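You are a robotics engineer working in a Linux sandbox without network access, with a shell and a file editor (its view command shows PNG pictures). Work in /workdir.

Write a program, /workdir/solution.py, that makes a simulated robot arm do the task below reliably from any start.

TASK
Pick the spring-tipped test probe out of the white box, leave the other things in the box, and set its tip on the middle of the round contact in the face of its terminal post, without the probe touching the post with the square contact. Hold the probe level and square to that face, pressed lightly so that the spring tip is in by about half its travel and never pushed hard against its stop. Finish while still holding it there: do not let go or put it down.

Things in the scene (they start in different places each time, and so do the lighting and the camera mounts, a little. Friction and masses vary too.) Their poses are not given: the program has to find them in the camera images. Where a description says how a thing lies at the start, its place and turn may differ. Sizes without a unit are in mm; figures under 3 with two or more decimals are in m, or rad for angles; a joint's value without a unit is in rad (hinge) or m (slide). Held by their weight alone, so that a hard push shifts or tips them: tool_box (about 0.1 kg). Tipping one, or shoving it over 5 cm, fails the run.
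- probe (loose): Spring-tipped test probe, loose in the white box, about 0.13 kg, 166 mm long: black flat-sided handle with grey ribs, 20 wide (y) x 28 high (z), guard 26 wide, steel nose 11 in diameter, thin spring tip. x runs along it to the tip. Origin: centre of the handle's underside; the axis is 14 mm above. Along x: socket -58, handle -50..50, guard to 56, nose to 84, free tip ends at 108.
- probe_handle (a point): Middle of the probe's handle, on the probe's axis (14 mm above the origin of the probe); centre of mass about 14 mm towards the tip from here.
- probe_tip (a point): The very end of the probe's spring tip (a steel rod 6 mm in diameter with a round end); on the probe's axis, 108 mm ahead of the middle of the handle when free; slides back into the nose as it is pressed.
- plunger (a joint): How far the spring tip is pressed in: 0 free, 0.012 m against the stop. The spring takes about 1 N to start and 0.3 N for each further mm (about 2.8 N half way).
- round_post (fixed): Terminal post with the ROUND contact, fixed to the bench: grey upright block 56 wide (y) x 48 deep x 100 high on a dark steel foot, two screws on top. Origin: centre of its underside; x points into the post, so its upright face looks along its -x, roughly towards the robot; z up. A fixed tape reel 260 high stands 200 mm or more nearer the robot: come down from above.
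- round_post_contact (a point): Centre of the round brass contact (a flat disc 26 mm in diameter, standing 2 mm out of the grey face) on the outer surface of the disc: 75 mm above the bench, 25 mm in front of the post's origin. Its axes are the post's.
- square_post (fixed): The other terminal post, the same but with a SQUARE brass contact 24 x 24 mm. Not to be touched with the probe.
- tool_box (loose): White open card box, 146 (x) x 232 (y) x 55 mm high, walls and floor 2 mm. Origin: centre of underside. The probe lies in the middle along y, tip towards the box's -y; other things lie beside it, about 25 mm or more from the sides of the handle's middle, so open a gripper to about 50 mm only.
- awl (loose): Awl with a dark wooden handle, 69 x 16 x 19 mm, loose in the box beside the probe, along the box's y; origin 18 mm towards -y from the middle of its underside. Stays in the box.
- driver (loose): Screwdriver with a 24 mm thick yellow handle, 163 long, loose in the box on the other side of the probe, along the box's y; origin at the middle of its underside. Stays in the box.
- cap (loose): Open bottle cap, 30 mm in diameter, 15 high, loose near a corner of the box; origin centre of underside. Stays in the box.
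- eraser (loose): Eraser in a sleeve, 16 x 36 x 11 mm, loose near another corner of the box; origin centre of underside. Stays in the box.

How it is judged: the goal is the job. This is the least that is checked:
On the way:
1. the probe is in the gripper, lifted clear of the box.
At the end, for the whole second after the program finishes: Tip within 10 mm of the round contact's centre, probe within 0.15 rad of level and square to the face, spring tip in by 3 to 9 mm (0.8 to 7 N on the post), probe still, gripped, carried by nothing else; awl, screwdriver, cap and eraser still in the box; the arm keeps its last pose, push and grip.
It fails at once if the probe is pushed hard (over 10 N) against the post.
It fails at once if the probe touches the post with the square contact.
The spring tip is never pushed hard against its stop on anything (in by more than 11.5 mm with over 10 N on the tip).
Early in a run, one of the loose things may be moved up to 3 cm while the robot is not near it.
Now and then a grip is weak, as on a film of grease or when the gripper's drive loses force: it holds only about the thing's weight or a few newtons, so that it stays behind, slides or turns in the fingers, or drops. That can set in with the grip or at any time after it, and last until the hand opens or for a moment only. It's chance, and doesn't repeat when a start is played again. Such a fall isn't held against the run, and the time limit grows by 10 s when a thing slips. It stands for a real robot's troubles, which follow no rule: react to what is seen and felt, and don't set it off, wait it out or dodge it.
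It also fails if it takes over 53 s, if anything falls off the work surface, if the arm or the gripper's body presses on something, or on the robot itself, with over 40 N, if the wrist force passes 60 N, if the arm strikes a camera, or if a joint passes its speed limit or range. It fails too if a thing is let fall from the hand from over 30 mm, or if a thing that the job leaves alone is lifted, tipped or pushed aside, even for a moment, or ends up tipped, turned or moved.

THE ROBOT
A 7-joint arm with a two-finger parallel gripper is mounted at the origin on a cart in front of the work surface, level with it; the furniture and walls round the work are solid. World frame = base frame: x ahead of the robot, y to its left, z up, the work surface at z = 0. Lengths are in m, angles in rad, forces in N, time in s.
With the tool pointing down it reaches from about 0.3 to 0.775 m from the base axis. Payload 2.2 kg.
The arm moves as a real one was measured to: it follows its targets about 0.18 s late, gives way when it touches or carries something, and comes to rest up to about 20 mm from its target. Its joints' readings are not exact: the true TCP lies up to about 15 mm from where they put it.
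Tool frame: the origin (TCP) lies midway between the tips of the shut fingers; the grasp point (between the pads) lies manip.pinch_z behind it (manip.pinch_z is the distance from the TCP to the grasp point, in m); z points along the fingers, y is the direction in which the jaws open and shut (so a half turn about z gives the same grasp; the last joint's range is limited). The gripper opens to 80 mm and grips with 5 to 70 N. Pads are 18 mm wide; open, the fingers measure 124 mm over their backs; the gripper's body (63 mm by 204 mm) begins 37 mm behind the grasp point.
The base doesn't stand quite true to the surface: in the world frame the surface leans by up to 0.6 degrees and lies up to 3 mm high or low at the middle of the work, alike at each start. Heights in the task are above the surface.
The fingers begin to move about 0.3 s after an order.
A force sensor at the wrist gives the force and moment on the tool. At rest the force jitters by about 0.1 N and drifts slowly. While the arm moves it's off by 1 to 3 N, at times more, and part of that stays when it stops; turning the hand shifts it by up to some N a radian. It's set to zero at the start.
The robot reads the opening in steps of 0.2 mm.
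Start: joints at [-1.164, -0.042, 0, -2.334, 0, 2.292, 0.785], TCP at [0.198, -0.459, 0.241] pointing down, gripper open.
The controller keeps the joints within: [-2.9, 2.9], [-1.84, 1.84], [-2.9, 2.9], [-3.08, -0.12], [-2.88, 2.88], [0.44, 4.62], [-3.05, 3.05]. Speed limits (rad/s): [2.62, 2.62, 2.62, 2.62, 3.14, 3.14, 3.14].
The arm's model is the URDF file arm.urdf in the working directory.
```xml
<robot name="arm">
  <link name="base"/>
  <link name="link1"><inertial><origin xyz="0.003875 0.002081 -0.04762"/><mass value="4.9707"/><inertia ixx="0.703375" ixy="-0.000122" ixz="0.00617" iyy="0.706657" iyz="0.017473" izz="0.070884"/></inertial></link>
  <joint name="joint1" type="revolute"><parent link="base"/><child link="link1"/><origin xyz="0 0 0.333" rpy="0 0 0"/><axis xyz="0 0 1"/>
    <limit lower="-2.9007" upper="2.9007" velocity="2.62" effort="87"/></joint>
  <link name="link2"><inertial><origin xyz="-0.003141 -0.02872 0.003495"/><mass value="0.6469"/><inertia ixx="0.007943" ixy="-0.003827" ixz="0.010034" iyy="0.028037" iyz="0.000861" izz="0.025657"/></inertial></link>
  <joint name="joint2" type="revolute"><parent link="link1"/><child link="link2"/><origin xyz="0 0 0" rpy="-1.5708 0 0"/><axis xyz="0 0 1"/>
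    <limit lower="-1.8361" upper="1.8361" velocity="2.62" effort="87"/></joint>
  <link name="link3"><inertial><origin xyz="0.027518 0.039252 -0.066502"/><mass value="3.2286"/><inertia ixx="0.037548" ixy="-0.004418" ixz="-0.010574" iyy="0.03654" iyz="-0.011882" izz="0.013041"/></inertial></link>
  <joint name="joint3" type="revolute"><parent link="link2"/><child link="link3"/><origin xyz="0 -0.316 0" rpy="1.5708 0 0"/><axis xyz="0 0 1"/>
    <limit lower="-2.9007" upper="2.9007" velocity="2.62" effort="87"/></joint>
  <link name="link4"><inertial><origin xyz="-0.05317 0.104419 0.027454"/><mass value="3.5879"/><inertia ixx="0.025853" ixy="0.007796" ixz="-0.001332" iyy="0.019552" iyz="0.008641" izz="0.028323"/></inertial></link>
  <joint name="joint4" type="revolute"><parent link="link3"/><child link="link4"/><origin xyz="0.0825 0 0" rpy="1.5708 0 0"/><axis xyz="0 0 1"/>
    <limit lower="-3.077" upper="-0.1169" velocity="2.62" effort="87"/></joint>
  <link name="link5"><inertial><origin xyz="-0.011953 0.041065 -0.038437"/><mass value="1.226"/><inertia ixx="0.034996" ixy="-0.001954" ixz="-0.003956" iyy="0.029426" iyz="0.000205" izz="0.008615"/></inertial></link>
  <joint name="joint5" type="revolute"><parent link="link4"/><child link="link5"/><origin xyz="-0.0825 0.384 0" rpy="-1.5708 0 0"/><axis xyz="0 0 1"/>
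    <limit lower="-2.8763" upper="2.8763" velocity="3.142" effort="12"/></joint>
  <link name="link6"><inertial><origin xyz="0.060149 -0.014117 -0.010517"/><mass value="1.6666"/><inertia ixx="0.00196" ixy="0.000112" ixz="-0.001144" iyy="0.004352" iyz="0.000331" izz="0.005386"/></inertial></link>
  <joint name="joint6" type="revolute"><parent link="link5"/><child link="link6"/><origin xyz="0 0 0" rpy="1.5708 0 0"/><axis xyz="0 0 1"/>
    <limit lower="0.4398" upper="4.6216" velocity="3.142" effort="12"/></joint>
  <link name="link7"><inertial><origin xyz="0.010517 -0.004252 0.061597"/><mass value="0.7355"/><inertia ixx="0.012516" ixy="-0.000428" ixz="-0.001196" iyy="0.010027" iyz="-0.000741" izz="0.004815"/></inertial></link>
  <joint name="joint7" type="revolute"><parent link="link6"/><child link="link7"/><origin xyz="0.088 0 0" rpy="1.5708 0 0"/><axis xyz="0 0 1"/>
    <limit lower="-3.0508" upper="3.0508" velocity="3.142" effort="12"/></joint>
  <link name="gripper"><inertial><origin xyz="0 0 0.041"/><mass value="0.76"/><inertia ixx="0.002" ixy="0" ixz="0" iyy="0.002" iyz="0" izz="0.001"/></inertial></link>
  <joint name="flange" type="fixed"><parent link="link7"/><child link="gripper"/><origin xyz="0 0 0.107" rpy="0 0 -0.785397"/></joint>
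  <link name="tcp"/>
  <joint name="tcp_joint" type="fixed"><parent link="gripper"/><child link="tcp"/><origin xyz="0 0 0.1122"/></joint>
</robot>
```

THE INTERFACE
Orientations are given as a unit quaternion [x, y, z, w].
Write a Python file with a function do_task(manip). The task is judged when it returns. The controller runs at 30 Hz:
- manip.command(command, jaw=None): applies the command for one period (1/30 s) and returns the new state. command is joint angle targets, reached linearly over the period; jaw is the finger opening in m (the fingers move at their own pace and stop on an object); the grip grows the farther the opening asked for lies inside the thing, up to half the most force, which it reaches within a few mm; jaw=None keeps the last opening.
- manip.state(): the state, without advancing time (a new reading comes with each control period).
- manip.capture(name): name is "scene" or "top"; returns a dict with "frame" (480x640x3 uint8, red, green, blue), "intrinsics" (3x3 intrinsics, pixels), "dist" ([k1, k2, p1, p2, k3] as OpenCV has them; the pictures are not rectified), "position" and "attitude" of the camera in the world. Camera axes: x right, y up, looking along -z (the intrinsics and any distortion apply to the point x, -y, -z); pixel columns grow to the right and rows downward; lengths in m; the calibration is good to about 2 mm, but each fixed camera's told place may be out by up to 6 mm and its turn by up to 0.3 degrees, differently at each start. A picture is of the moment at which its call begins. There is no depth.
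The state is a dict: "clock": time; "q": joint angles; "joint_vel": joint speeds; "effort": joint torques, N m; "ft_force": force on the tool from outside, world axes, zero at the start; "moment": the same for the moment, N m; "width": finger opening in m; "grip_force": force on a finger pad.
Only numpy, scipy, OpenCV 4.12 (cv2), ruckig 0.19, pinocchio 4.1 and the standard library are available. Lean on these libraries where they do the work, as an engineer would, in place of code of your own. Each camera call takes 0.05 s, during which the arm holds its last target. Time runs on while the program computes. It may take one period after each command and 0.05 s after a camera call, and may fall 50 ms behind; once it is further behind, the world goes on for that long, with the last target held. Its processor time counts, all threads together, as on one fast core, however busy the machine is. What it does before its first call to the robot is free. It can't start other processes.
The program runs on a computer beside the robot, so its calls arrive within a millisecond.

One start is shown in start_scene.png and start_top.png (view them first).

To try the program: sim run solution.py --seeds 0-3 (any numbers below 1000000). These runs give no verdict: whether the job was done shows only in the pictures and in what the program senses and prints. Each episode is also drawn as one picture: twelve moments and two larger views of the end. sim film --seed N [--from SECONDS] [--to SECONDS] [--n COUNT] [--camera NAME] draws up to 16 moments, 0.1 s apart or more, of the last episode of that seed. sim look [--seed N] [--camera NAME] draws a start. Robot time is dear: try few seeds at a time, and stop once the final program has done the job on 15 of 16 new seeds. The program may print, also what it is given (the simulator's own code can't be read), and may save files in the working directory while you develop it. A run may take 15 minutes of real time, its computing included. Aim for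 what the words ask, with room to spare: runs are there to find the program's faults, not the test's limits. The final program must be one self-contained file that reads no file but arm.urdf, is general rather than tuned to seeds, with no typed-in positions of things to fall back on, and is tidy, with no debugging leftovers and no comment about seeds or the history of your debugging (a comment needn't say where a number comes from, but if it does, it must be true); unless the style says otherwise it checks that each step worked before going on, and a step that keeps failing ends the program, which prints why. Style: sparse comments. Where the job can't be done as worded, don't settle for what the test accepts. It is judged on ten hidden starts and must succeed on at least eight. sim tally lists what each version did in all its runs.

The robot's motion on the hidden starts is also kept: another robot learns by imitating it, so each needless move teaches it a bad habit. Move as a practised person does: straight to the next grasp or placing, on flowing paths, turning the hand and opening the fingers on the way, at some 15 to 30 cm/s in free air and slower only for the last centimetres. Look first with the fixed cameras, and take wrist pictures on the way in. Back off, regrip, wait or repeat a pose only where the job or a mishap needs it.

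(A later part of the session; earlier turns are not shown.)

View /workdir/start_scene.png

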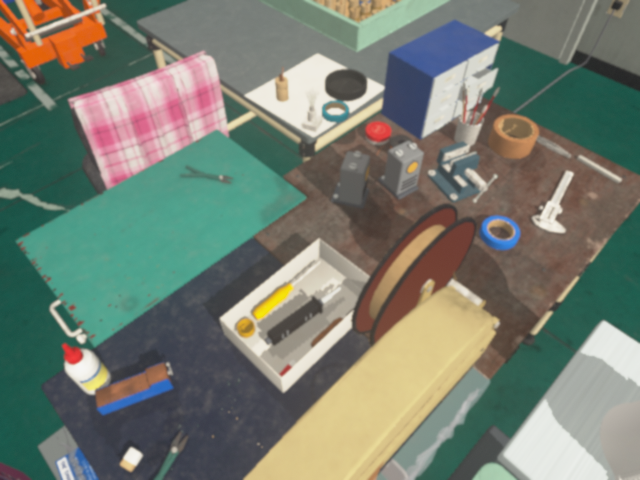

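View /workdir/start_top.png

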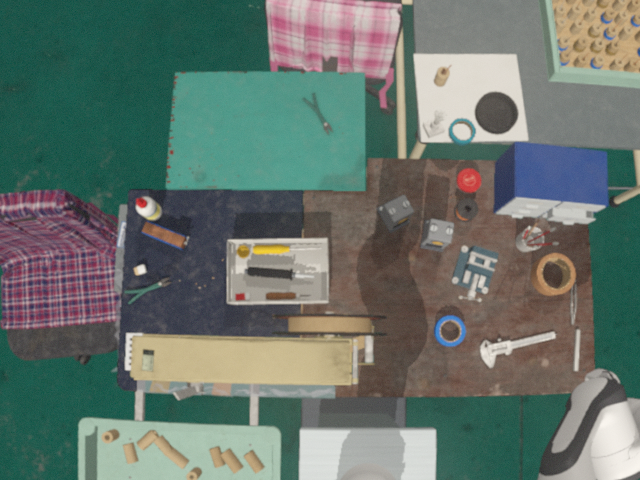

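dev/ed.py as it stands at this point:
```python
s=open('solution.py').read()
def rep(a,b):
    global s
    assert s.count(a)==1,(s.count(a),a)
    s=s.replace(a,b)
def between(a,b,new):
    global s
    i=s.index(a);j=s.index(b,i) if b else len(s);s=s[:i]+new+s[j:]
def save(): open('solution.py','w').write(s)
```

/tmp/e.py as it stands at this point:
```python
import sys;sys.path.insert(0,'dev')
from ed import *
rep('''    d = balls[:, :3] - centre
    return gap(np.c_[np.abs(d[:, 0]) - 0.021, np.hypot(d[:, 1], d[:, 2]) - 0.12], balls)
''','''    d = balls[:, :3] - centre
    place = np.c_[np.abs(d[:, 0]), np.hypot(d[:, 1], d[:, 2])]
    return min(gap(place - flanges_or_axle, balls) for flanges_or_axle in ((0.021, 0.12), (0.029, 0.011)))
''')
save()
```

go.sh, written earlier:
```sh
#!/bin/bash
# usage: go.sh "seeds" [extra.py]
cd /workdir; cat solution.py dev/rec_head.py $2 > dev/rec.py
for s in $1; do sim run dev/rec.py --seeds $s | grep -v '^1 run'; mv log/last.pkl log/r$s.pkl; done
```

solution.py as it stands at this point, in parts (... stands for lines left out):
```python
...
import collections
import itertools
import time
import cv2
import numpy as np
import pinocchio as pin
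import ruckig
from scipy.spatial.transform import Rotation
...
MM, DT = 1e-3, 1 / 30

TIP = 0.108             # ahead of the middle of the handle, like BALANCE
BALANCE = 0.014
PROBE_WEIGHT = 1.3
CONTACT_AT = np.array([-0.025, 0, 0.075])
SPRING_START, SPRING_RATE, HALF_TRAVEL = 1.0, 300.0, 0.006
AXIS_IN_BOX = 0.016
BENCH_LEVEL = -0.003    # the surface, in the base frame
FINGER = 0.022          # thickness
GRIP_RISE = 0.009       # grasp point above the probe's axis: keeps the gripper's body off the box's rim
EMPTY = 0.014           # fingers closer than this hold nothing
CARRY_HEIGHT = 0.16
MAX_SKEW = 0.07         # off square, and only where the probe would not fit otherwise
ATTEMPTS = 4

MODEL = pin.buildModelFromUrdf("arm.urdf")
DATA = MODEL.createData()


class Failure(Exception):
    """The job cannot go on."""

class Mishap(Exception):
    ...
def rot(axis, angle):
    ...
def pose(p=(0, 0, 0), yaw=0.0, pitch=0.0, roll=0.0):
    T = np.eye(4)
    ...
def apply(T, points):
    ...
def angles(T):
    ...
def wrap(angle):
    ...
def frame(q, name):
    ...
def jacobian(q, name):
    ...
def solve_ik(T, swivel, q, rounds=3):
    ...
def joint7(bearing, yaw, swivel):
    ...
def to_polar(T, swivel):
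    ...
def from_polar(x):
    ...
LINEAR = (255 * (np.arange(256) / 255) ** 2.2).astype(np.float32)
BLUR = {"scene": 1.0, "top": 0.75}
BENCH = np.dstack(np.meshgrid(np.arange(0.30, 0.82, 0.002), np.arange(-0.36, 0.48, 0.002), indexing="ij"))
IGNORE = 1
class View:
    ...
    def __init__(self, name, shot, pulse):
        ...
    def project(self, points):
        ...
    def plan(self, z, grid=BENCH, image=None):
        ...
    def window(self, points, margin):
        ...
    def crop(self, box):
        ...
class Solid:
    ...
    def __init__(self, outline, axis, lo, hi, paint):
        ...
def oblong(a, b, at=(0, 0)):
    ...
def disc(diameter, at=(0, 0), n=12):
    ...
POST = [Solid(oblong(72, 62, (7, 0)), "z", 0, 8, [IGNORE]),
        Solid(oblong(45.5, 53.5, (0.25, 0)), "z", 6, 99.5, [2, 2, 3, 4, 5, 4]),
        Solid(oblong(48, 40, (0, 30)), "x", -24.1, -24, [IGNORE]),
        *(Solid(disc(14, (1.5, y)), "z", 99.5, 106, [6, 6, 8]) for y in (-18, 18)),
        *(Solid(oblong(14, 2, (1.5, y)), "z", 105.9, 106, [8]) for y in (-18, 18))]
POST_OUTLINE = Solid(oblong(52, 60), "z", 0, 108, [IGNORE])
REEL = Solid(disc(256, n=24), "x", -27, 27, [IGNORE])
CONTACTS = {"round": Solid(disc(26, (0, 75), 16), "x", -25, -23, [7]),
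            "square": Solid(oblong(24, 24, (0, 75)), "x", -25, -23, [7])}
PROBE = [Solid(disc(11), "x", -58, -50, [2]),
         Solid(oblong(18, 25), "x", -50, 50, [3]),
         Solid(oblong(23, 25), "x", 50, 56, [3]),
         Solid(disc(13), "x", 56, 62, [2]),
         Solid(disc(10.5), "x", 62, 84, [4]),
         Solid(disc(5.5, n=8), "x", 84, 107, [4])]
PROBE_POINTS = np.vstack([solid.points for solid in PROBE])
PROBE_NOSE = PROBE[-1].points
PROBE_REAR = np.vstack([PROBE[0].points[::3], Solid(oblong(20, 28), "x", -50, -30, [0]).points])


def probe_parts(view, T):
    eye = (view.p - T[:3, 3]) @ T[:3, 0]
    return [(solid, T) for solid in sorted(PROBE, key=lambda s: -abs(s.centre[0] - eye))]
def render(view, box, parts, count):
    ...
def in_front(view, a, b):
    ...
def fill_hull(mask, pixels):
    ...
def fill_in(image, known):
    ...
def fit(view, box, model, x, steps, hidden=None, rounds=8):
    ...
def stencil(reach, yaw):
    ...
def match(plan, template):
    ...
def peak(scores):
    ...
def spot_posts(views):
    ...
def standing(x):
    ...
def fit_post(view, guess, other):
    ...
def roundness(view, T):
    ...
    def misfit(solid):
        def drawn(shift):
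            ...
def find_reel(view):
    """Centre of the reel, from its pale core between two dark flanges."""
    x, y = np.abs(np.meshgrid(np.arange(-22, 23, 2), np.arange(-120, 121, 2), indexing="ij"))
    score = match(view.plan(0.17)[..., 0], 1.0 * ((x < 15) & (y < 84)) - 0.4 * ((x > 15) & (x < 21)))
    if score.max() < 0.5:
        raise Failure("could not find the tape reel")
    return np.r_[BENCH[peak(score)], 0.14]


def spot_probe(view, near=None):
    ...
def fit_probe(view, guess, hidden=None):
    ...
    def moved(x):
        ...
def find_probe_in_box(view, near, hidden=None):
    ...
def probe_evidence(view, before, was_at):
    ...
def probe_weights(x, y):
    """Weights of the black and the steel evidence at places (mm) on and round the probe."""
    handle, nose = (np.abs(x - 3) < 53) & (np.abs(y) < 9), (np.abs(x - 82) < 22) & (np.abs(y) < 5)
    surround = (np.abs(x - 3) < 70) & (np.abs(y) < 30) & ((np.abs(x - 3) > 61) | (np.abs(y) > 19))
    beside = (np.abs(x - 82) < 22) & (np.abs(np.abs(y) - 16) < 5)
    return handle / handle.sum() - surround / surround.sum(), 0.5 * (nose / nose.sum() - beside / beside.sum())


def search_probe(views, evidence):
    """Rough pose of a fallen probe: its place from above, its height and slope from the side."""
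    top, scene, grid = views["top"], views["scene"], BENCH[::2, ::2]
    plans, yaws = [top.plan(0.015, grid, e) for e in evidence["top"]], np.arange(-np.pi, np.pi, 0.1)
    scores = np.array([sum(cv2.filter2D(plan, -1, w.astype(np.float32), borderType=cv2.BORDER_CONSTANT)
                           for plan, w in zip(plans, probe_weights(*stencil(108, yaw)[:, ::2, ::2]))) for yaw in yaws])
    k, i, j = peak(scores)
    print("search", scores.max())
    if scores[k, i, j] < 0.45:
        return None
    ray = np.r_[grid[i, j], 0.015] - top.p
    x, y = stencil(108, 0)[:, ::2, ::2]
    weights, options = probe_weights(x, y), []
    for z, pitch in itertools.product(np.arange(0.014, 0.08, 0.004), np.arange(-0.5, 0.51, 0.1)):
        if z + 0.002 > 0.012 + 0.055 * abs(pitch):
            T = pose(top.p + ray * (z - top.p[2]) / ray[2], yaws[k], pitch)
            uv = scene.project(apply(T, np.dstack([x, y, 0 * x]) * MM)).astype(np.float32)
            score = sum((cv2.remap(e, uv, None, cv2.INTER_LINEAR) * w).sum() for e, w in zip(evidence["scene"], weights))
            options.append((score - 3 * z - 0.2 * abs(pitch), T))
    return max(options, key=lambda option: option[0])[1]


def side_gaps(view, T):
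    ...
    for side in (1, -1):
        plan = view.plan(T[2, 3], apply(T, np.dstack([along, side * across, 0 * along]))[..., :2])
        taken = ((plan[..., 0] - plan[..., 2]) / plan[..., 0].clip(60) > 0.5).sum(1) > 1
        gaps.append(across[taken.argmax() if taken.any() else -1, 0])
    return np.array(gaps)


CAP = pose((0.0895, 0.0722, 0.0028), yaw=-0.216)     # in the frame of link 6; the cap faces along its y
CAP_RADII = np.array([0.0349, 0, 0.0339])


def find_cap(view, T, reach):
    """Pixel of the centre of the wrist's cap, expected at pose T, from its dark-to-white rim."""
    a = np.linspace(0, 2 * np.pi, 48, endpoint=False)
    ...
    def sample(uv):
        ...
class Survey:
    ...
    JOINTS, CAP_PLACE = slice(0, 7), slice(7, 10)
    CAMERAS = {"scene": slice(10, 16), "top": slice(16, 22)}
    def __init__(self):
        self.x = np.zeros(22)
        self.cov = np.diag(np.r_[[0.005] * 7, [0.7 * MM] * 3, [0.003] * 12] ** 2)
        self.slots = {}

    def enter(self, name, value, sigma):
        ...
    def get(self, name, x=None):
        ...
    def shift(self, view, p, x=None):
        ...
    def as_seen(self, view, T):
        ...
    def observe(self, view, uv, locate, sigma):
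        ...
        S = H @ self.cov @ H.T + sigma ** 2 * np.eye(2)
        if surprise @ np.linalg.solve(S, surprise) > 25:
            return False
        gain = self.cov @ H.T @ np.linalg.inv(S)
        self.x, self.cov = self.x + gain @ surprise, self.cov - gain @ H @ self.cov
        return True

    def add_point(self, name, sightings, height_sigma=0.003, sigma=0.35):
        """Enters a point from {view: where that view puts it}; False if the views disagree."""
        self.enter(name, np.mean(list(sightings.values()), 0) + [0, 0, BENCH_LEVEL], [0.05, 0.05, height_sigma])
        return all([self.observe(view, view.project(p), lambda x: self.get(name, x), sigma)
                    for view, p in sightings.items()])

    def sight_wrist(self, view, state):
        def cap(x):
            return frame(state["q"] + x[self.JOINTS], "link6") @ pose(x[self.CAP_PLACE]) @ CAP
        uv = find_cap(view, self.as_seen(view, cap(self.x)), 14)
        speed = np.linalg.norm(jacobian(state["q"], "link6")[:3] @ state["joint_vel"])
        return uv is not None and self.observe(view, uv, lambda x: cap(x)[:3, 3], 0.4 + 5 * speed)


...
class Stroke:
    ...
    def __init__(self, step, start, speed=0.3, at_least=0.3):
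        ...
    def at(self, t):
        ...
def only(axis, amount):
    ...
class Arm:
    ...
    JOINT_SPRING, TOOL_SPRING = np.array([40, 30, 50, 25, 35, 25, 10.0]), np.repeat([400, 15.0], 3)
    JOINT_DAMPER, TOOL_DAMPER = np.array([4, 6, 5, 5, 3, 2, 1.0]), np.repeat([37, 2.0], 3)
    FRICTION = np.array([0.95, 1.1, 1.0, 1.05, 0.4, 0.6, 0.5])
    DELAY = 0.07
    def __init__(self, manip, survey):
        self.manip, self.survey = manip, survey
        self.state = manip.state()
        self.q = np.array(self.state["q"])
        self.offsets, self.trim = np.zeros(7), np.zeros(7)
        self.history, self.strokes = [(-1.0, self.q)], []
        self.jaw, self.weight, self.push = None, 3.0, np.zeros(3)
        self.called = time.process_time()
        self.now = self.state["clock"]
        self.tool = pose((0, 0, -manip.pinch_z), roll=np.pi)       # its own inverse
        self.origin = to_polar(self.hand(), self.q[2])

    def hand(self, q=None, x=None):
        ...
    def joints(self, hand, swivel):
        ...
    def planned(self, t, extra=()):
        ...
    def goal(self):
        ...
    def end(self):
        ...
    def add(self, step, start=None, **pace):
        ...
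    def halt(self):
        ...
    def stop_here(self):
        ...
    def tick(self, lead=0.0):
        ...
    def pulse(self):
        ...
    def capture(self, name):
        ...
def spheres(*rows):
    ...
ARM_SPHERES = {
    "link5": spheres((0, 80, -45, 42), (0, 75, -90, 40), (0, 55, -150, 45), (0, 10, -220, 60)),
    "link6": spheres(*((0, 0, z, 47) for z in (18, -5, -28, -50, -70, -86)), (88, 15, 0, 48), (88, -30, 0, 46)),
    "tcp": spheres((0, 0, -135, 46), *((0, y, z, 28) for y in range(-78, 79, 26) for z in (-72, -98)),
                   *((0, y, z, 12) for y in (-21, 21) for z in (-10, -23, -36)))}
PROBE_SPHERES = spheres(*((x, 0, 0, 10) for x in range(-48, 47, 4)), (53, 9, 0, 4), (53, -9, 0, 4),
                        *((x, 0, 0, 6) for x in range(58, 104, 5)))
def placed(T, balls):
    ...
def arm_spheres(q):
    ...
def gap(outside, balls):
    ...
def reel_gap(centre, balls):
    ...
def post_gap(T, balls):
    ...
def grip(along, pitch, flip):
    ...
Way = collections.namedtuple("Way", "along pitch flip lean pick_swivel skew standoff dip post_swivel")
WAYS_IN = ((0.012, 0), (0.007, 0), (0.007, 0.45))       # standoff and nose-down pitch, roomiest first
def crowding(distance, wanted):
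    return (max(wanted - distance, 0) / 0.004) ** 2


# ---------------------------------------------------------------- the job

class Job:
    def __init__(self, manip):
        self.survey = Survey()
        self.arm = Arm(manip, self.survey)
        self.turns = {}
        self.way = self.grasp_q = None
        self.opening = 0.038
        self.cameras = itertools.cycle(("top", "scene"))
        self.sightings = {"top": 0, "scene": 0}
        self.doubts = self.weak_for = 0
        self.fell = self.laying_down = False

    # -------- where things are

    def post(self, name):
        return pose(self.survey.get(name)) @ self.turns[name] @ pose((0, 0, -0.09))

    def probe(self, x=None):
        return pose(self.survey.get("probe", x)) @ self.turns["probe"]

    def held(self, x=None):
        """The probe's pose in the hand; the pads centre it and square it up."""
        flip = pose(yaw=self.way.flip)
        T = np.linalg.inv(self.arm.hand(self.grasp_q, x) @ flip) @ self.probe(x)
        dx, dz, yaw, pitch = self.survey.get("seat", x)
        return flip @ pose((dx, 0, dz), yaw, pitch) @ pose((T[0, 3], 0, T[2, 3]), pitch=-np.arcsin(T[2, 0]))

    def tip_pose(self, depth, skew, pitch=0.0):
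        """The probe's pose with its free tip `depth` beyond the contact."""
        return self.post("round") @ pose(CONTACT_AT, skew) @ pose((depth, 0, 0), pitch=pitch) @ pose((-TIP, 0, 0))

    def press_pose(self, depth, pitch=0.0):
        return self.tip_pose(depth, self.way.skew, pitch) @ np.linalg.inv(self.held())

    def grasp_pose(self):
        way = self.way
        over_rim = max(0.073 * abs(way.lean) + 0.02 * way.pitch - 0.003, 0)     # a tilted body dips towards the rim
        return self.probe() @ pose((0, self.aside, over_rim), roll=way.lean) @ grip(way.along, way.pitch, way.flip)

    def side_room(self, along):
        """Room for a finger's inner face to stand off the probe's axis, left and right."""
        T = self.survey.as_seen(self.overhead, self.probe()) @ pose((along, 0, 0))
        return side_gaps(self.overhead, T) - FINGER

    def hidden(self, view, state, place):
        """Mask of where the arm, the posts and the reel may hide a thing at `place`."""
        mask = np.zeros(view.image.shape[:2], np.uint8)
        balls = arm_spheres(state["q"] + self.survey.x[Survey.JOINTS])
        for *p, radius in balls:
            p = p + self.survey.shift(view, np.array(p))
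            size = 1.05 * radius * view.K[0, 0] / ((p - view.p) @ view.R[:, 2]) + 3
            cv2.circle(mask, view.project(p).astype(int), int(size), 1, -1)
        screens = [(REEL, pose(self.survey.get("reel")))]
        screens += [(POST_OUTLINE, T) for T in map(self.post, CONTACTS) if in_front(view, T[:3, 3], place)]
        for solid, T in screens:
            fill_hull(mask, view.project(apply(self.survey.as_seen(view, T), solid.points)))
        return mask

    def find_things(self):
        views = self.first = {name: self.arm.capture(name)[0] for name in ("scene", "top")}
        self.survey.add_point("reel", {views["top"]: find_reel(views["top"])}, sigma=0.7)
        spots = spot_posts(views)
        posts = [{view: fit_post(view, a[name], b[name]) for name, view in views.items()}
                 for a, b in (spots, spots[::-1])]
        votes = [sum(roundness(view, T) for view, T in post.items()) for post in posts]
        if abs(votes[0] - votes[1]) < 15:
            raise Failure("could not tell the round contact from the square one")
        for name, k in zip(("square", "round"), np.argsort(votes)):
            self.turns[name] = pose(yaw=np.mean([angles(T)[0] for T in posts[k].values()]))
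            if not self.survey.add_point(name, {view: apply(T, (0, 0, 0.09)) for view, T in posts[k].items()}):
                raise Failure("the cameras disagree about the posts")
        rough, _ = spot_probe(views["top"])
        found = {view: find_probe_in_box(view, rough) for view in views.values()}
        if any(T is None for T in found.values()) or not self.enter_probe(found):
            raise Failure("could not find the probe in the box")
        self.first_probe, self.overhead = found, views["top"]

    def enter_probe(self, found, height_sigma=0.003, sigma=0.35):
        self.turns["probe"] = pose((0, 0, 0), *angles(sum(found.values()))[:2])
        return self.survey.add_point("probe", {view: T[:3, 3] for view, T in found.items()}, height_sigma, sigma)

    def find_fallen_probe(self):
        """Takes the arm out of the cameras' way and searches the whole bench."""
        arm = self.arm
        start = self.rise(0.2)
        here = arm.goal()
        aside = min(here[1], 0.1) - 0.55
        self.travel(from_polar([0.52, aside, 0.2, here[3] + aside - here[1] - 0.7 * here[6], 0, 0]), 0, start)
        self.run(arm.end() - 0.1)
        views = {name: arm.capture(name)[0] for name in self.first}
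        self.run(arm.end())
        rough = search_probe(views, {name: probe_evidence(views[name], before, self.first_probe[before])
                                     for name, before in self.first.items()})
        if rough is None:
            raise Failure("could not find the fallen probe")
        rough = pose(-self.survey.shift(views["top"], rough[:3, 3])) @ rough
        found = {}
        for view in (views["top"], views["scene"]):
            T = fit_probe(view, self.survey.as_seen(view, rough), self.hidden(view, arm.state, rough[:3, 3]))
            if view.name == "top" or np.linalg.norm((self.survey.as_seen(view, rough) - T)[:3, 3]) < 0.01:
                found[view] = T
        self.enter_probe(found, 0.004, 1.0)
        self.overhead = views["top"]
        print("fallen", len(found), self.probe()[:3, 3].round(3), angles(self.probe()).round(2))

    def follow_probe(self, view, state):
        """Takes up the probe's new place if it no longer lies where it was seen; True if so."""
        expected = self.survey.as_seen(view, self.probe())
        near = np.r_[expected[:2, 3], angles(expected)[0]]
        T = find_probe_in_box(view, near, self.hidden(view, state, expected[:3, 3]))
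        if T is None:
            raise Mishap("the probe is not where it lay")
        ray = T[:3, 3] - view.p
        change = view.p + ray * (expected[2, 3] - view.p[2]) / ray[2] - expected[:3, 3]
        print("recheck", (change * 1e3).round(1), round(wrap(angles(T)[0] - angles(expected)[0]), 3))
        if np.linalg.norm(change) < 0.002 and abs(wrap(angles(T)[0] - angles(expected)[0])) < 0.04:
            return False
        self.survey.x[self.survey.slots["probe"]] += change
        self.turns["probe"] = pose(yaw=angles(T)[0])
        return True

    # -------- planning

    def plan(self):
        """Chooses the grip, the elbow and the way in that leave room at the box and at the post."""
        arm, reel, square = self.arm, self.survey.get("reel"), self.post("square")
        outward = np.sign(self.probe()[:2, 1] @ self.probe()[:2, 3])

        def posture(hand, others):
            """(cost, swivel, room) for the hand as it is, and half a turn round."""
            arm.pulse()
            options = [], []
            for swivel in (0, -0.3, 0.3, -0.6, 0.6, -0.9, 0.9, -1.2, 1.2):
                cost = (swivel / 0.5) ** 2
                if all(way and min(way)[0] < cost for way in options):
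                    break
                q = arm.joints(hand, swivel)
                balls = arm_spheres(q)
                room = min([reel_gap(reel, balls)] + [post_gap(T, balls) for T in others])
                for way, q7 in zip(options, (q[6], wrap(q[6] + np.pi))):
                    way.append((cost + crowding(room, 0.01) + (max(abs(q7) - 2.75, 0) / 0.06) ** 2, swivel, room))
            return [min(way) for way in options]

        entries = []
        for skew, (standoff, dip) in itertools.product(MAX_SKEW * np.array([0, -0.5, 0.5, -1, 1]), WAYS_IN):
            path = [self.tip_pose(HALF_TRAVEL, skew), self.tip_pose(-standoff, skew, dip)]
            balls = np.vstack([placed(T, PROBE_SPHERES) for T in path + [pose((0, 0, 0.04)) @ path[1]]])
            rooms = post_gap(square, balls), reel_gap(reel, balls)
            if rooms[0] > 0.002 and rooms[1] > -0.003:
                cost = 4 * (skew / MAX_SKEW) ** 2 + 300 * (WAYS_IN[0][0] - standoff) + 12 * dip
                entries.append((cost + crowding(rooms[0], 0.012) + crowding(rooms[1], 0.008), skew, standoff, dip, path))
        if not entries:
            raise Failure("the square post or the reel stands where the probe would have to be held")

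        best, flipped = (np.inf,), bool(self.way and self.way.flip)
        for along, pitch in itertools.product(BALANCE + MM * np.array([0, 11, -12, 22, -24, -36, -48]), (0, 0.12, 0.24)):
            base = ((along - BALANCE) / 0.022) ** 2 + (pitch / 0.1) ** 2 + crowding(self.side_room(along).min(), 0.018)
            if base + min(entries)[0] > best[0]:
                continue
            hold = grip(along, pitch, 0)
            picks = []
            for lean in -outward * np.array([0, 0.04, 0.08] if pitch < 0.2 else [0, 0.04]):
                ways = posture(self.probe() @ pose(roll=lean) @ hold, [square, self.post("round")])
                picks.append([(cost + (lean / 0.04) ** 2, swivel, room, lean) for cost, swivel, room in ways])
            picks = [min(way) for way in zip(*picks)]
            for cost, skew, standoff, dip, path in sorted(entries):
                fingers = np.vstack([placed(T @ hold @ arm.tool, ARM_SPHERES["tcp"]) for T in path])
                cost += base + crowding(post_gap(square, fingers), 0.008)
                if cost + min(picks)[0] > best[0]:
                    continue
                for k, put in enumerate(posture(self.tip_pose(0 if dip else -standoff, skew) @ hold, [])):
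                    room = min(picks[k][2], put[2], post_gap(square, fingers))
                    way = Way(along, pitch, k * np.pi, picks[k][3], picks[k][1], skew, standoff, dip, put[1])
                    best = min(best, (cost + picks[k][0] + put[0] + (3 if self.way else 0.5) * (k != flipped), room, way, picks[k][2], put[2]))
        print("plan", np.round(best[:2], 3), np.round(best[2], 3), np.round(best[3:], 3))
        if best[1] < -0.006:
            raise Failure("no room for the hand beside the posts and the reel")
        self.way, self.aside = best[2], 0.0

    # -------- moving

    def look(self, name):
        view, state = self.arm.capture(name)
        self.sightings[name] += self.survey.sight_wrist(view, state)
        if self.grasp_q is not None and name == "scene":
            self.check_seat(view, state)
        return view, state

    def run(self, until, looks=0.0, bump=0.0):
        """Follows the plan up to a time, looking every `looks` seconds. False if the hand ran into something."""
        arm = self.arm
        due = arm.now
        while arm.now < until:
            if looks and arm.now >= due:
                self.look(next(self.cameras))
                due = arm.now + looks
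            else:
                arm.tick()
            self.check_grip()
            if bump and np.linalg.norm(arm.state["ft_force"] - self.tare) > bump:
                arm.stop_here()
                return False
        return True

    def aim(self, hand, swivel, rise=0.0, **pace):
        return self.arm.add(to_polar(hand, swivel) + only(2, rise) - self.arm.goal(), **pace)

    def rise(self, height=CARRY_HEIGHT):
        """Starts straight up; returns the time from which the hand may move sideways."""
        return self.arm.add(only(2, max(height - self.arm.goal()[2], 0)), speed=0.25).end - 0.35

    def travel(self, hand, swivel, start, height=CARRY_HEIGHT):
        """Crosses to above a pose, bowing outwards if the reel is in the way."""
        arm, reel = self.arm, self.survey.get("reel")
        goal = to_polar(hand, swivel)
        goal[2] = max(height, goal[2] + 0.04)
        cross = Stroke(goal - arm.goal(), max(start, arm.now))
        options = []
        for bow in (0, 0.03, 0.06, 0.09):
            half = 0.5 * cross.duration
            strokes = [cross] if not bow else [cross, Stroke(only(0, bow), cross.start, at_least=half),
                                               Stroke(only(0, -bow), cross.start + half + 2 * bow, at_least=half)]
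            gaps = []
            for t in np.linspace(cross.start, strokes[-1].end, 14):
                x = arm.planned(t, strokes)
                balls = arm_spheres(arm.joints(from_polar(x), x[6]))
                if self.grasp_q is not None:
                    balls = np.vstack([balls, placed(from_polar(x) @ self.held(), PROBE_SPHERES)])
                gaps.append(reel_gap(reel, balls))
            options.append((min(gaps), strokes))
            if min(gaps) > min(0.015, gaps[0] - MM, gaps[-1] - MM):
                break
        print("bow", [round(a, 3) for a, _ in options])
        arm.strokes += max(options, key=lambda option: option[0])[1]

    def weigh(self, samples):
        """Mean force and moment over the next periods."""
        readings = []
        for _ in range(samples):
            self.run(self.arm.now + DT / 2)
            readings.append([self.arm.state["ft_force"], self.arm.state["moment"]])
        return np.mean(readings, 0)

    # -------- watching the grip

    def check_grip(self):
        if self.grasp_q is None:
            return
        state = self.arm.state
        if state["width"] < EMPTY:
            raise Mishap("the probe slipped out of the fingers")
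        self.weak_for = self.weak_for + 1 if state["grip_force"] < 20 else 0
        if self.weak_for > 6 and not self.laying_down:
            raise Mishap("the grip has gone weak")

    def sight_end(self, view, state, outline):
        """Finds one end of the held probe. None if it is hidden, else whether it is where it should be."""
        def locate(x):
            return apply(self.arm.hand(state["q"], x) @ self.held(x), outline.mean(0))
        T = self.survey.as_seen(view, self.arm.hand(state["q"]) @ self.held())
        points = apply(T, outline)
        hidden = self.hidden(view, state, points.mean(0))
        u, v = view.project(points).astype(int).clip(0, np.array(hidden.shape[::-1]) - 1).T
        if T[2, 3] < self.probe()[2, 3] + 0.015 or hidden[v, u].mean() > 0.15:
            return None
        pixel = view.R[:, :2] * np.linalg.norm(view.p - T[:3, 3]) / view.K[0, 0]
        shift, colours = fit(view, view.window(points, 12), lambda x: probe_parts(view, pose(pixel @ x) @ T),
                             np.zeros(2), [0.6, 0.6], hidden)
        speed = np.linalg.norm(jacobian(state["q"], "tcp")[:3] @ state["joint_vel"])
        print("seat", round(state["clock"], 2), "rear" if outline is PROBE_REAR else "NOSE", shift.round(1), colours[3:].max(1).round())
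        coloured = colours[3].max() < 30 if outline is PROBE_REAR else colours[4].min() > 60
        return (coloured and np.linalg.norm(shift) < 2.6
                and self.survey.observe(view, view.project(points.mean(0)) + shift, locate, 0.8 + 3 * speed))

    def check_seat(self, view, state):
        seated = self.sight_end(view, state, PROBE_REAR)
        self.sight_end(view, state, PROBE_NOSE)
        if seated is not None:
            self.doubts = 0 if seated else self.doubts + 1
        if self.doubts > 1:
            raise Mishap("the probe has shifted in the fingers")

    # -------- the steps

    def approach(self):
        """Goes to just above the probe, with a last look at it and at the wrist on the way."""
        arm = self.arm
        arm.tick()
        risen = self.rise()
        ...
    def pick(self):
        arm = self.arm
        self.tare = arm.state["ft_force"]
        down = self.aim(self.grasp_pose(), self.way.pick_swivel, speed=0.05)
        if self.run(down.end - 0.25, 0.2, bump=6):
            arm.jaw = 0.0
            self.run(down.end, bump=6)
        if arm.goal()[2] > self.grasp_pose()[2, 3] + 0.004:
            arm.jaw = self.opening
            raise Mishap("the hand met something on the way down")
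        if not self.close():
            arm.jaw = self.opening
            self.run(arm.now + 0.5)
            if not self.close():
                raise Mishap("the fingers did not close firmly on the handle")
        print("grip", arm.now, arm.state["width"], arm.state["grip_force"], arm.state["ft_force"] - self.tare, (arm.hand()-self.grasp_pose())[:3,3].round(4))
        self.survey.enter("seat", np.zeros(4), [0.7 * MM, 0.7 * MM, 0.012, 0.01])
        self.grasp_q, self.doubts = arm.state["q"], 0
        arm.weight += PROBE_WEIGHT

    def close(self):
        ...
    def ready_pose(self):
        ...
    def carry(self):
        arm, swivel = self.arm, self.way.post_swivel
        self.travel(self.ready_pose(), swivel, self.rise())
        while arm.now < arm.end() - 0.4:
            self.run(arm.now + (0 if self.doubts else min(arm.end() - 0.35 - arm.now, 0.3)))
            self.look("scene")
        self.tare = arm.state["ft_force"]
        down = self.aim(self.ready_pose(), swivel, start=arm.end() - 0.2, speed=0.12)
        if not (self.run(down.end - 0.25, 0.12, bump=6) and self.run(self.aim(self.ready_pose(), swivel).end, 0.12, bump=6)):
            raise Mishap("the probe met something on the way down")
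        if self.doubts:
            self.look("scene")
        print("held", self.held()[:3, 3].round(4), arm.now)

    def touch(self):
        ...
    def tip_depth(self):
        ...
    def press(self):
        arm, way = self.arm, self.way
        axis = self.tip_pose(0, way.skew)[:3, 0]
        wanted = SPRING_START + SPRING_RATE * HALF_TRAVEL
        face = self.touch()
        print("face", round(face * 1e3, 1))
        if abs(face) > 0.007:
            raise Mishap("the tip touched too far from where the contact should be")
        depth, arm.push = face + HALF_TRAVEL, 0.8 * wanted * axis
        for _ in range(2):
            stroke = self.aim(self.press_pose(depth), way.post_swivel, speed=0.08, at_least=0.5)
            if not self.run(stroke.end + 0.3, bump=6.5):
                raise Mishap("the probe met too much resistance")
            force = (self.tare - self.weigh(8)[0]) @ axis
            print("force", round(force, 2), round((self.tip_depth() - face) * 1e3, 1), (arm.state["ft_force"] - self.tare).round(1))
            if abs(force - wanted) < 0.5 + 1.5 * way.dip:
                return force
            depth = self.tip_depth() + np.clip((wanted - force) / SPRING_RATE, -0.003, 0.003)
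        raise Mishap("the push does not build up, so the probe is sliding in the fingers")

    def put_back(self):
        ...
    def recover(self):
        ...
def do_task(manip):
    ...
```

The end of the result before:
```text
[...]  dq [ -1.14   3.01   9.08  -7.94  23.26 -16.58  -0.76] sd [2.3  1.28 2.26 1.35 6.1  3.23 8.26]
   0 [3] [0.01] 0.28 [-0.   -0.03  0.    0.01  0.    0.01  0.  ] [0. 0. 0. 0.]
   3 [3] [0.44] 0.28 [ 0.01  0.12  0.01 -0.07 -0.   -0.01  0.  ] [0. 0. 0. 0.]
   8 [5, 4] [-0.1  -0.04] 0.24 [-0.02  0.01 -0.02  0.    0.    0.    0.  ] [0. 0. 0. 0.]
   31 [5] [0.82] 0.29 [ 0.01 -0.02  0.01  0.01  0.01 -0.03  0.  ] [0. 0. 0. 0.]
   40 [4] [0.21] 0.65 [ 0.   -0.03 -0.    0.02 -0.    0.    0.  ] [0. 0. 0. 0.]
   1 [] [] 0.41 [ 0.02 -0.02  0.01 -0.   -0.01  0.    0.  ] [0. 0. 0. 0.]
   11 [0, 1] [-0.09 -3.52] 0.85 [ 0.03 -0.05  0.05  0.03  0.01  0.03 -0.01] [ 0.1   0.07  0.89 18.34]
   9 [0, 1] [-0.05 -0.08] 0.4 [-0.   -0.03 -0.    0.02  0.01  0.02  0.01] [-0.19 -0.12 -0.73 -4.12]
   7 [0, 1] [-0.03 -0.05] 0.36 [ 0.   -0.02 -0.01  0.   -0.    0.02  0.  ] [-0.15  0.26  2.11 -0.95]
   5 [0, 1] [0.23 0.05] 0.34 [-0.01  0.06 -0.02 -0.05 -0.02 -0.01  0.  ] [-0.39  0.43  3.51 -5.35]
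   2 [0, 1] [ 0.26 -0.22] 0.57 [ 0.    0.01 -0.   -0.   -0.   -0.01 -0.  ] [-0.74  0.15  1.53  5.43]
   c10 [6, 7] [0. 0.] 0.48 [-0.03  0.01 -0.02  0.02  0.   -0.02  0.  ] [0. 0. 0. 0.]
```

```bash
cd /workdir && cat > /tmp/e.py <<'E'
import sys;sys.path.insert(0,'dev')
from ed import *
rep('''BENCH_LEVEL = -0.003    # the surface, in the base frame
''','')
rep('''MODEL = pin.buildModelFromUrdf''','''# Calibration of this robot, from touches and wrist sightings; refined during each run.
JOINT_ERRORS = np.array([-1.1, 3.0, 9.1, -7.9, 23.3, -16.6, -0.8]) * 1e-3
BENCH_PLANE = np.array([-0.0009, 0.0067, -0.0015])      # its z is this times (x, y, 1)

MODEL = pin.buildModelFromUrdf''')
rep("CAP = pose((0.0895, 0.0722, 0.0028), yaw=-0.216)     # in","CAP = pose((0.0871, 0.0742, 0), yaw=-0.216)     # in")
rep('''        self.x = np.zeros(22)
        self.cov = np.diag(np.r_[[0.005] * 7, [0.7 * MM] * 3, [0.003] * 12] ** 2)''','''        self.x = np.r_[JOINT_ERRORS, np.zeros(15)]
        self.cov = np.diag(np.r_[[0.0015] * 7, [0.5 * MM] * 3, [0.003] * 12] ** 2)''')
between("    def add_point(","    def sight_wrist",'''    def add_point(self, name, sightings, height, height_sigma=0.001, sigma=0.35):
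        """Enters a point from {view: where that view puts it}; False if the views disagree."""
        place = np.mean(list(sightings.values()), 0)[:2]
        self.enter(name, np.r_[place, height + BENCH_PLANE @ np.r_[place, 1]], [0.05, 0.05, height_sigma])
        return all([self.observe(view, view.project(p), lambda x: self.get(name, x), sigma)
                    for view, p in sightings.items()])

''')
rep('''{views["top"]: find_reel(views["top"])}, sigma=0.7)''','''{views["top"]: find_reel(views["top"])}, REEL_AXIS, sigma=0.7)''')
rep("return np.r_[BENCH[peak(score)], 0.14]","return np.r_[BENCH[peak(score)], REEL_AXIS]")
rep("AXIS_IN_BOX = 0.016\n","AXIS_IN_BOX, REEL_AXIS = 0.016, 0.14    # heights\n")
rep('''            if not self.survey.add_point(name, {view: apply(T, (0, 0, 0.09)) for view, T in posts[k].items()}):''',
'''            if not self.survey.add_point(name, {view: apply(T, (0, 0, 0.09)) for view, T in posts[k].items()}, 0.09):''')
rep("not self.enter_probe(found):","not self.enter_probe(found, AXIS_IN_BOX):")
rep('''    def enter_probe(self, found, height_sigma=0.003, sigma=0.35):''','''    def enter_probe(self, found, height, **spread):''')
rep("for view, T in found.items()}, height_sigma, sigma)","for view, T in found.items()}, height, **spread)")
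rep("self.enter_probe(found, 0.004, 1.0)","self.enter_probe(found, rough[2, 3], height_sigma=0.003, sigma=0.7)")
rep('''        rough = pose(-self.survey.shift(views["top"], rough[:3, 3])) @ rough
''','')
rep('''        rough = search_probe(views, {name: probe_evidence(views[name], before, self.first_probe[before])
                                     for name, before in self.first.items()})''','''        evidence = {name: probe_evidence(views[name], before, self.first_probe[before])
                    for name, before in self.first.items()}
        rough = search_probe(views, evidence, self.survey)''')
rep("def search_probe(views, evidence):","def search_probe(views, evidence, survey):")
rep('''    ray = np.r_[grid[i, j], 0.015] - top.p
''','''    spot = np.r_[grid[i, j], 0.015]
    ray, spot = spot - top.p, spot - survey.shift(top, spot)
''')
rep('''            T = pose(top.p + ray * (z - top.p[2]) / ray[2], yaws[k], pitch)
            uv = scene.project(apply(T, np.dstack([x, y, 0 * x]) * MM)).astype(np.float32)''','''            T = pose(spot + ray * (z - spot[2]) / ray[2], yaws[k], pitch)
            uv = scene.project(apply(survey.as_seen(scene, T), np.dstack([x, y, 0 * x]) * MM)).astype(np.float32)''')
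rep("self.offsets, self.trim = np.zeros(7), np.zeros(7)","self.offsets, self.trim = JOINT_ERRORS.copy(), np.zeros(7)")
rep("max(0.073 * abs(way.lean) + 0.02 * way.pitch - 0.003, 0)     #","max(0.073 * abs(way.lean) + 0.025 * way.pitch - 0.001, 0)     #")
rep("self.grasp_pose()[2, 3] + 0.004:","self.grasp_pose()[2, 3] + 0.005:")
rep('''            if abs(force - wanted) < 0.5 + 1.5 * way.dip:
                return force''','''            if abs(force - wanted) < 0.5 + 1.5 * way.dip:
                self.confirm_seat()
                return force''')
rep('''        if self.doubts:
            self.look("scene")
        print("held"''','''        if self.doubts:
            self.confirm_seat()
        print("held"''')
rep('''    # -------- the steps
''','''    def confirm_seat(self):
        self.look("scene")
        if self.doubts:
            self.look("scene")

    # -------- the steps
''')
save()
E
python3 /tmp/e.py; dev/go.sh "40 11" dev/x_check.py; dev/go.sh "50"
```

```text
seed 40: ran (19.08 s, 0.5 s of it while the program computed)
  peaks (forces smoothed over 0.04 s; joint_speed as a share of its limit): {'wrist_N': 2.71, 'joint_speed': 0.67}
  printed:
    plan [1.596 0.009] [ 0.014  0.     0.    -0.04  -0.3    0.     0.012  0.     0.   ] [0.009 0.051]
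    bow [np.float64(0.042)]
    recheck [-0.  -0.2 -0. ] 0.001
    play [0.009  0.0075]
    grip 5.109999999999993 0.01968 34.82461452484131 [-0.38269259  0.23791602 -0.12394903] [-0.0003  0.0008  0.0002]
    bow [np.float64(0.039)]
    seat 6.32 rear [-0.3  0.1] [ 5. 37.]
    seat 6.67 rear [-0.9  1. ] [ 5. 18.]
    seat 7.12 rear [-0.9  1. ] [ 4. 17.]
    seat 7.57 rear [-1.5  1.6] [ 3. 12.]
    seat 7.92 rear [-1.7  0.7] [ 3. 12.]
    seat 8.03 rear [-0.1  0.7] [ 2. 18.]
    seat 8.4 rear [1.  0.2] [ 2. 17.]
    held [-0.013   0.0001 -0.0119] 8.609999999999982
    face -0.1
    force 2.48 5.8 [-2.4 -0.1  0.2]
    Holding the tip on the round contact with 2.5 N.
    AIM ERROR mm: y 0.3 z -3.7 side -1.0
seed 40 drawn, picture: /workdir/pics/film_38_40.png
seed 11: ran (19.22 s, 0.55 s of it while the program computed)
  peaks (forces smoothed over 0.04 s; joint_speed as a share of its limit): {'wrist_N': 3.0, 'joint_speed': 0.65}
  printed:
    plan [4.495 0.007] [-0.022  0.     3.142 -0.     0.     0.035  0.012  0.     0.   ] [0.05  0.026]
    bow [np.float64(0.098)]
    recheck [ 0.  -0.1 -0. ] 0.008
    play [0.009 0.007]
    grip 5.126666666666662 0.01968 35.00020623207092 [ 0.00723544 -0.43567688  0.05529324] [-0.0004  0.0006 -0.    ]
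    bow [np.float64(0.074)]
    seat 6.38 NOSE [-0.7  0.5] [79. 72.]
    seat 6.73 NOSE [-0.8  0.2] [57. 77.]
    seat 7.18 rear [-0.7  0.8] [ 5. 22.]
    seat 7.63 rear [-1.2 -0.7] [ 3. 17.]
    seat 7.98 rear [-0.2 -0.6] [ 3. 19.]
    seat 8.17 rear [ 0.2 -0.7] [ 3. 21.]
    seat 8.17 NOSE [ 0.9 -0.5] [101. 198.]
    seat 8.47 NOSE [ 0.7 -0.6] [  2. 182.]
    seat 8.83 NOSE [ 0.5 -0.3] [  6. 186.]
    seat 9.13 NOSE [0.4 0.1] [ 92. 191.]
    held [-0.0218  0.0001 -0.0087] 8.893333333333315
    face -0.7
    force 2.51 5.7 [-2.5 -0.2  0.2]
    seat 11.67 NOSE [0.8 0.4] [ 48. 160.]
    Holding the tip on the round contact with 2.5 N.
    AIM ERROR mm: y 2.5 z -1.6 side -1.0
seed 11 drawn, picture: /workdir/pics/film_39_11.png
seed 50: ran (12.93 s, 0.55 s of it while the program computed)
  peaks (forces smoothed over 0.04 s; joint_speed as a share of its limit): {'wrist_N': 3.31, 'joint_speed': 0.7}
  printed:
    plan [9.732e+00 9.000e-03] [ 0.036  0.12   0.    -0.     0.     0.     0.007  0.45  -0.3  ] [0.033 0.009]
    bow [np.float64(0.059)]
    recheck [-0.8 -0.7 -0. ] -0.022
    play [0.007 0.009]
    grip 5.293333333333325 0.01968 34.826833605766296 [ 0.583526   -0.416182    1.60770193] [-0.0003  0.0006 -0.    ]
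    bow [np.float64(0.012)]
    seat 6.2 rear [0.2 0.3] [16. 54.]
    seat 6.55 rear [-0.3 -0.1] [16. 60.]
    seat 6.9 rear [-1.2  0.2] [14. 48.]
    seat 7.25 rear [-1.5  0.8] [12. 29.]
    held [-0.0338  0.0002 -0.0152] 8.143333333333317
    face 0.8
    force 2.13 5.7 [-1.9 -0.8 -0.5]
    Holding the tip on the round contact with 2.1 N.
seed 50 drawn, picture: /workdir/pics/film_40_50.png
```

```bash
cd /workdir && cat dev/sh.py; python3 dev/sh.py 40 6 9.2 scene
```

View /workdir/pics/o.png

```text
import sys;sys.path.insert(0,'.')
import solution as S,pickle,numpy as np,cv2
R=pickle.load(open('log/r%s.pkl'%sys.argv[1],'rb'));a,b=float(sys.argv[2]),float(sys.argv[3]);name=sys.argv[4];o=[]
for (n,st,c),ev in zip(R['shots'],R['ev']):
    if n!=name or not a<=st['clock']<=b: continue
    if c['frame'].ndim<3: c['frame']=cv2.imdecode(c['frame'],1)
    v=S.View(n,c,lambda:0);sv=S.Survey();sv.x=ev['x'];H=S.frame(st['q']+ev['x'][:7],'tcp')@np.linalg.inv(ev['tool']);H=sv.as_seen(v,H)
    ctr=v.project(H[:3,3]) if len(sys.argv)<6 else np.array(eval(sys.argv[5]));c0=ctr.astype(int)-[75,55]
    im=cv2.getRectSubPix(v.image,(151,111),tuple(c0+[75.,55.]));im=cv2.resize((255*(im/255)**.75).astype(np.uint8),None,fx=3.2,fy=3.2,interpolation=cv2.INTER_CUBIC)
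    def dot(p,col): cv2.circle(im,((v.project(p)-c0+.5)*3.2).astype(int),2,col,-1)
    dot(H[:3,3],(0,255,255))
    if 'held' in ev:
        for x in(-.058,.056,.084,.108): dot(S.apply(H@ev['held'],(x,0,0)),(255,0,0))
        dot(S.apply(sv.as_seen(v,ev['round']),S.CONTACT_AT),(0,255,0))
    cv2.putText(im,'%.2f'%st['clock'],(4,16),0,.6,(255,0,255),2);o.append(im)
if len(o)>20:o=[o[i] for i in np.linspace(0,len(o)-1,20).astype(int)]
while len(o)%4:o.append(0*o[0])
cv2.imwrite('pics/o.png',np.vstack([np.hstack(o[i:i+4]) for i in range(0,len(o),4)])[:,:,::-1])
```

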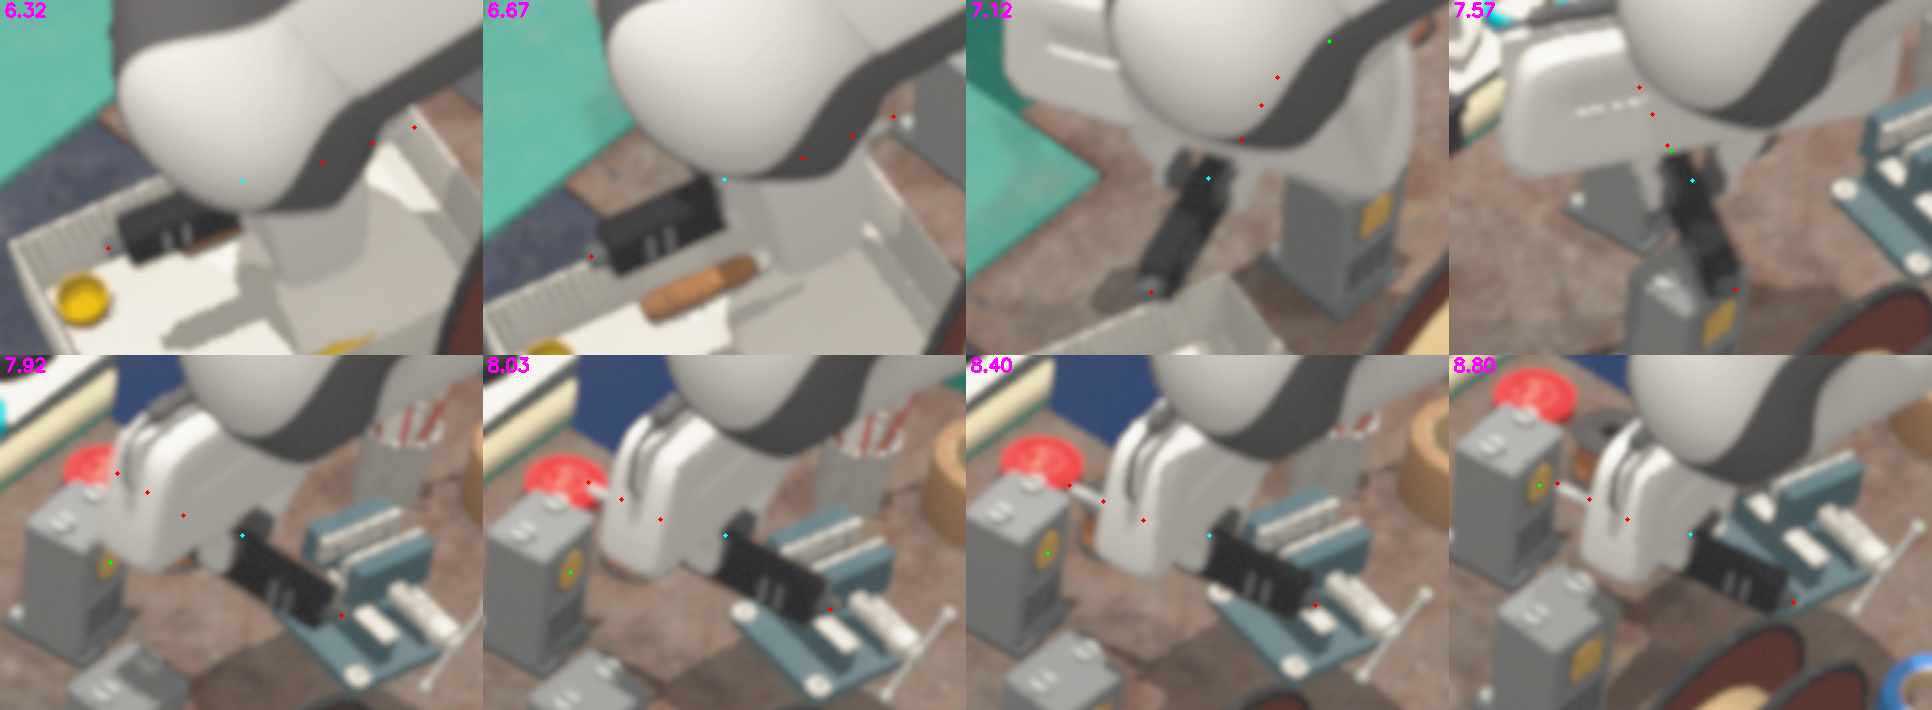

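```bash
cd /workdir && cat > /tmp/e.py <<'E'
import sys;sys.path.insert(0,'dev')
from ed import *
rep("PROBE_NOSE = PROBE[-1].points",'PROBE_NOSE = Solid(disc(5.5, n=8), "x", 97, 107, [0]).points')
rep("[0.7 * MM, 0.7 * MM, 0.012, 0.01]","[0.7 * MM, MM, 0.012, 0.012]")
save()
E
python3 /tmp/e.py
mk(){ cat > dev/x_$1.py <<E
def _hook(s,jaw):
    j=_J[0]
    if j.grasp_q is not None and not hasattr(s,'t0'): s.t0=j.arm.now
    if hasattr(s,'t0') and $2<j.arm.now-s.t0<$3: return $4
    return jaw
E
}; mk a 1.6 2.0 0.024; mk b 3.0 3.4 0.024; mk c 0.0 0.6 0.022; mk d 1.0 1.3 0.022
dev/go.sh 44 dev/x_a.py; dev/go.sh 41 dev/x_b.py
```

```text
seed 44: ran (24.19 s, 0.49 s of it while the program computed)
  peaks (forces smoothed over 0.04 s; joint_speed as a share of its limit): {'wrist_N': 6.88, 'joint_speed': 0.63}
  printed:
    plan [0.    0.028] [ 0.014  0.     0.    -0.     0.     0.     0.012  0.     0.   ] [0.045 0.039]
    bow [np.float64(0.076)]
    recheck [-0.   0.1 -0. ] 0.001
    play [0.0085 0.007 ]
    grip 5.14333333333333 0.01968 34.986425042152405 [-0.61354276 -0.1624673   1.41618102] [0.0009 0.0002 0.0001]
    bow [np.float64(0.076)]
    seat 5.99 rear [0.2 2.5] [ 4. 40.]
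    Mishap: the probe slipped out of the fingers 6.1083
    plan [0.    0.028] [ 0.014  0.     0.    -0.     0.     0.     0.012  0.     0.   ] [0.045 0.039]
    bow [np.float64(0.076)]
    recheck [ 6.1  1.5 -0. ] 0.008
    plan [0.    0.028] [ 0.014  0.     0.    -0.     0.     0.     0.012  0.     0.   ] [0.051 0.039]
    bow [np.float64(0.076)]
    play [0.0055 0.009 ]
    grip 8.24333333333332 0.01968 34.978694915771484 [-0.16781466  0.2660319   0.69175733] [-0.      0.0002  0.0002]
    bow [np.float64(0.077)]
    seat 9.09 rear [-0.6 -0.1] [ 4. 41.]
    seat 9.44 rear [-0.7  0.4] [ 3. 42.]
    seat 9.79 rear [-1.1  2.6] [ 3. 31.]
    seat 9.91 rear [-1.2  1.5] [ 4. 33.]
    seat 10.36 rear [-2.4  0.9] [ 3. 15.]
    seat 10.47 rear [-1.7  3.3] [ 4. 13.]
    Mishap: the probe has shifted in the fingers 10.5583
    bow [np.float64(0.077)]
    plan [0.    0.028] [ 0.014  0.     0.    -0.     0.     0.     0.012  0.     0.   ] [0.051 0.039]
    bow [np.float64(0.082)]
    recheck [2.4 1.6 0. ] 0.014
    plan [0.    0.028] [ 0.014  0.     0.    -0.     0.     0.     0.012  0.     0.   ] [0.054 0.039]
    bow [np.float64(0.083)]
    play [0.004 0.009]
    grip 16.893333333333334 0.01968 34.97455537319183 [-0.32532879  0.21007786  1.04803352] [-0.0001 -0.0003  0.    ]
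    bow [np.float64(0.077)]
    seat 18.06 rear [-0.7  0.3] [ 4. 47.]
    seat 18.41 rear [-1.1 -0.4] [ 3. 29.]
    seat 18.76 rear [-2.1  0.4] [ 4. 21.]
    seat 19.18 rear [-2.  -0.2] [ 4. 15.]
    seat 19.46 rear [-1.8 -0.2] [ 4. 13.]
    seat 19.57 rear [ 0.8 -0. ] [ 3. 22.]
    seat 20.01 rear [ 0.8 -0.6] [ 4. 19.]
    seat 20.01 NOSE [ 0.7 -0.8] [ 51. 104.]
    seat 20.41 NOSE [-0.1 -0.6] [ 59. 115.]
    held [-0.0141  0.0001 -0.0088] 20.19333333333347
    face -0.8
    force 2.67 5.7 [-2.7  0.3 -0.1]
    seat 22.84 NOSE [0.9 1. ] [44. 64.]
    Holding the tip on the round contact with 2.7 N.
seed 44 drawn, picture: /workdir/pics/film_41_44.png
seed 41: ran (21.28 s, 0.87 s of it while the program computed)
  peaks (forces smoothed over 0.04 s; joint_speed as a share of its limit): {'wrist_N': 3.17, 'joint_speed': 0.67}
  printed:
    plan [0.    0.012] [ 0.014  0.     0.    -0.     0.     0.     0.012  0.     0.   ] [0.048 0.055]
    bow [np.float64(0.074)]
    recheck [-0.7  0.6 -0. ] 0.004
    play [0.0055 0.009 ]
    grip 5.293333333333326 0.01968 34.98012900352478 [-0.08427401  0.28975402  1.36263708] [-0.0002  0.0001  0.    ]
    bow [np.float64(0.068)]
    seat 6.06 rear [0.2 0.1] [ 5. 54.]
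    seat 6.41 rear [-0.3 -0.4] [ 5. 36.]
    seat 6.76 rear [-0.6  0.4] [ 4. 27.]
    seat 7.11 rear [0.1 0.6] [ 3. 16.]
    seat 7.46 rear [ 0.3 -0.5] [10. 17.]
    seat 7.72 rear [ 0.2 -0.4] [ 3. 10.]
    seat 8.09 rear [-0.2 -0.6] [ 4. 10.]
    seat 8.43 rear [0.3 0. ] [ 9. 12.]
    held [-0.014  -0.     -0.0086] 8.326666666666652
    Mishap: the grip has gone weak 9.2583
    bow [np.float64(0.074)]
    Mishap: the probe slipped out of the fingers.
    bow [np.float64(0.112)]
    search 1.3287202
    fallen 2 [ 0.577 -0.036  0.014] [-0.12  0.    0.  ]
    plan [2.727 0.009] [-0.022  0.     0.    -0.     0.     0.     0.012  0.     0.   ] [0.009 0.022]
    bow [np.float64(0.084)]
    play [0.009 0.009]
    grip 14.936666666666627 0.01968 34.970959424972534 [ 1.01494077  0.73628355 -0.39415579] [-0.0002  0.0003  0.0001]
    bow [np.float64(0.062)]
    seat 16.39 rear [-0.8 -0.7] [ 5. 16.]
    seat 16.51 rear [-0.6 -0.2] [ 3. 14.]
    seat 16.59 rear [-0.3  0.2] [ 3. 13.]
    seat 16.96 rear [-0.5 -0.2] [ 3. 14.]
    seat 17.32 rear [-0.3 -0.7] [10. 17.]
    held [ 0.0234 -0.     -0.0091] 16.969999999999995
    face -1.0
    force 2.5 5.8 [-2.4  0.4  0.1]
    seat 19.88 rear [ 0.2 -0. ] [12. 14.]
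    Holding the tip on the round contact with 2.5 N.
seed 41 drawn, picture: /workdir/pics/film_42_41.png
```

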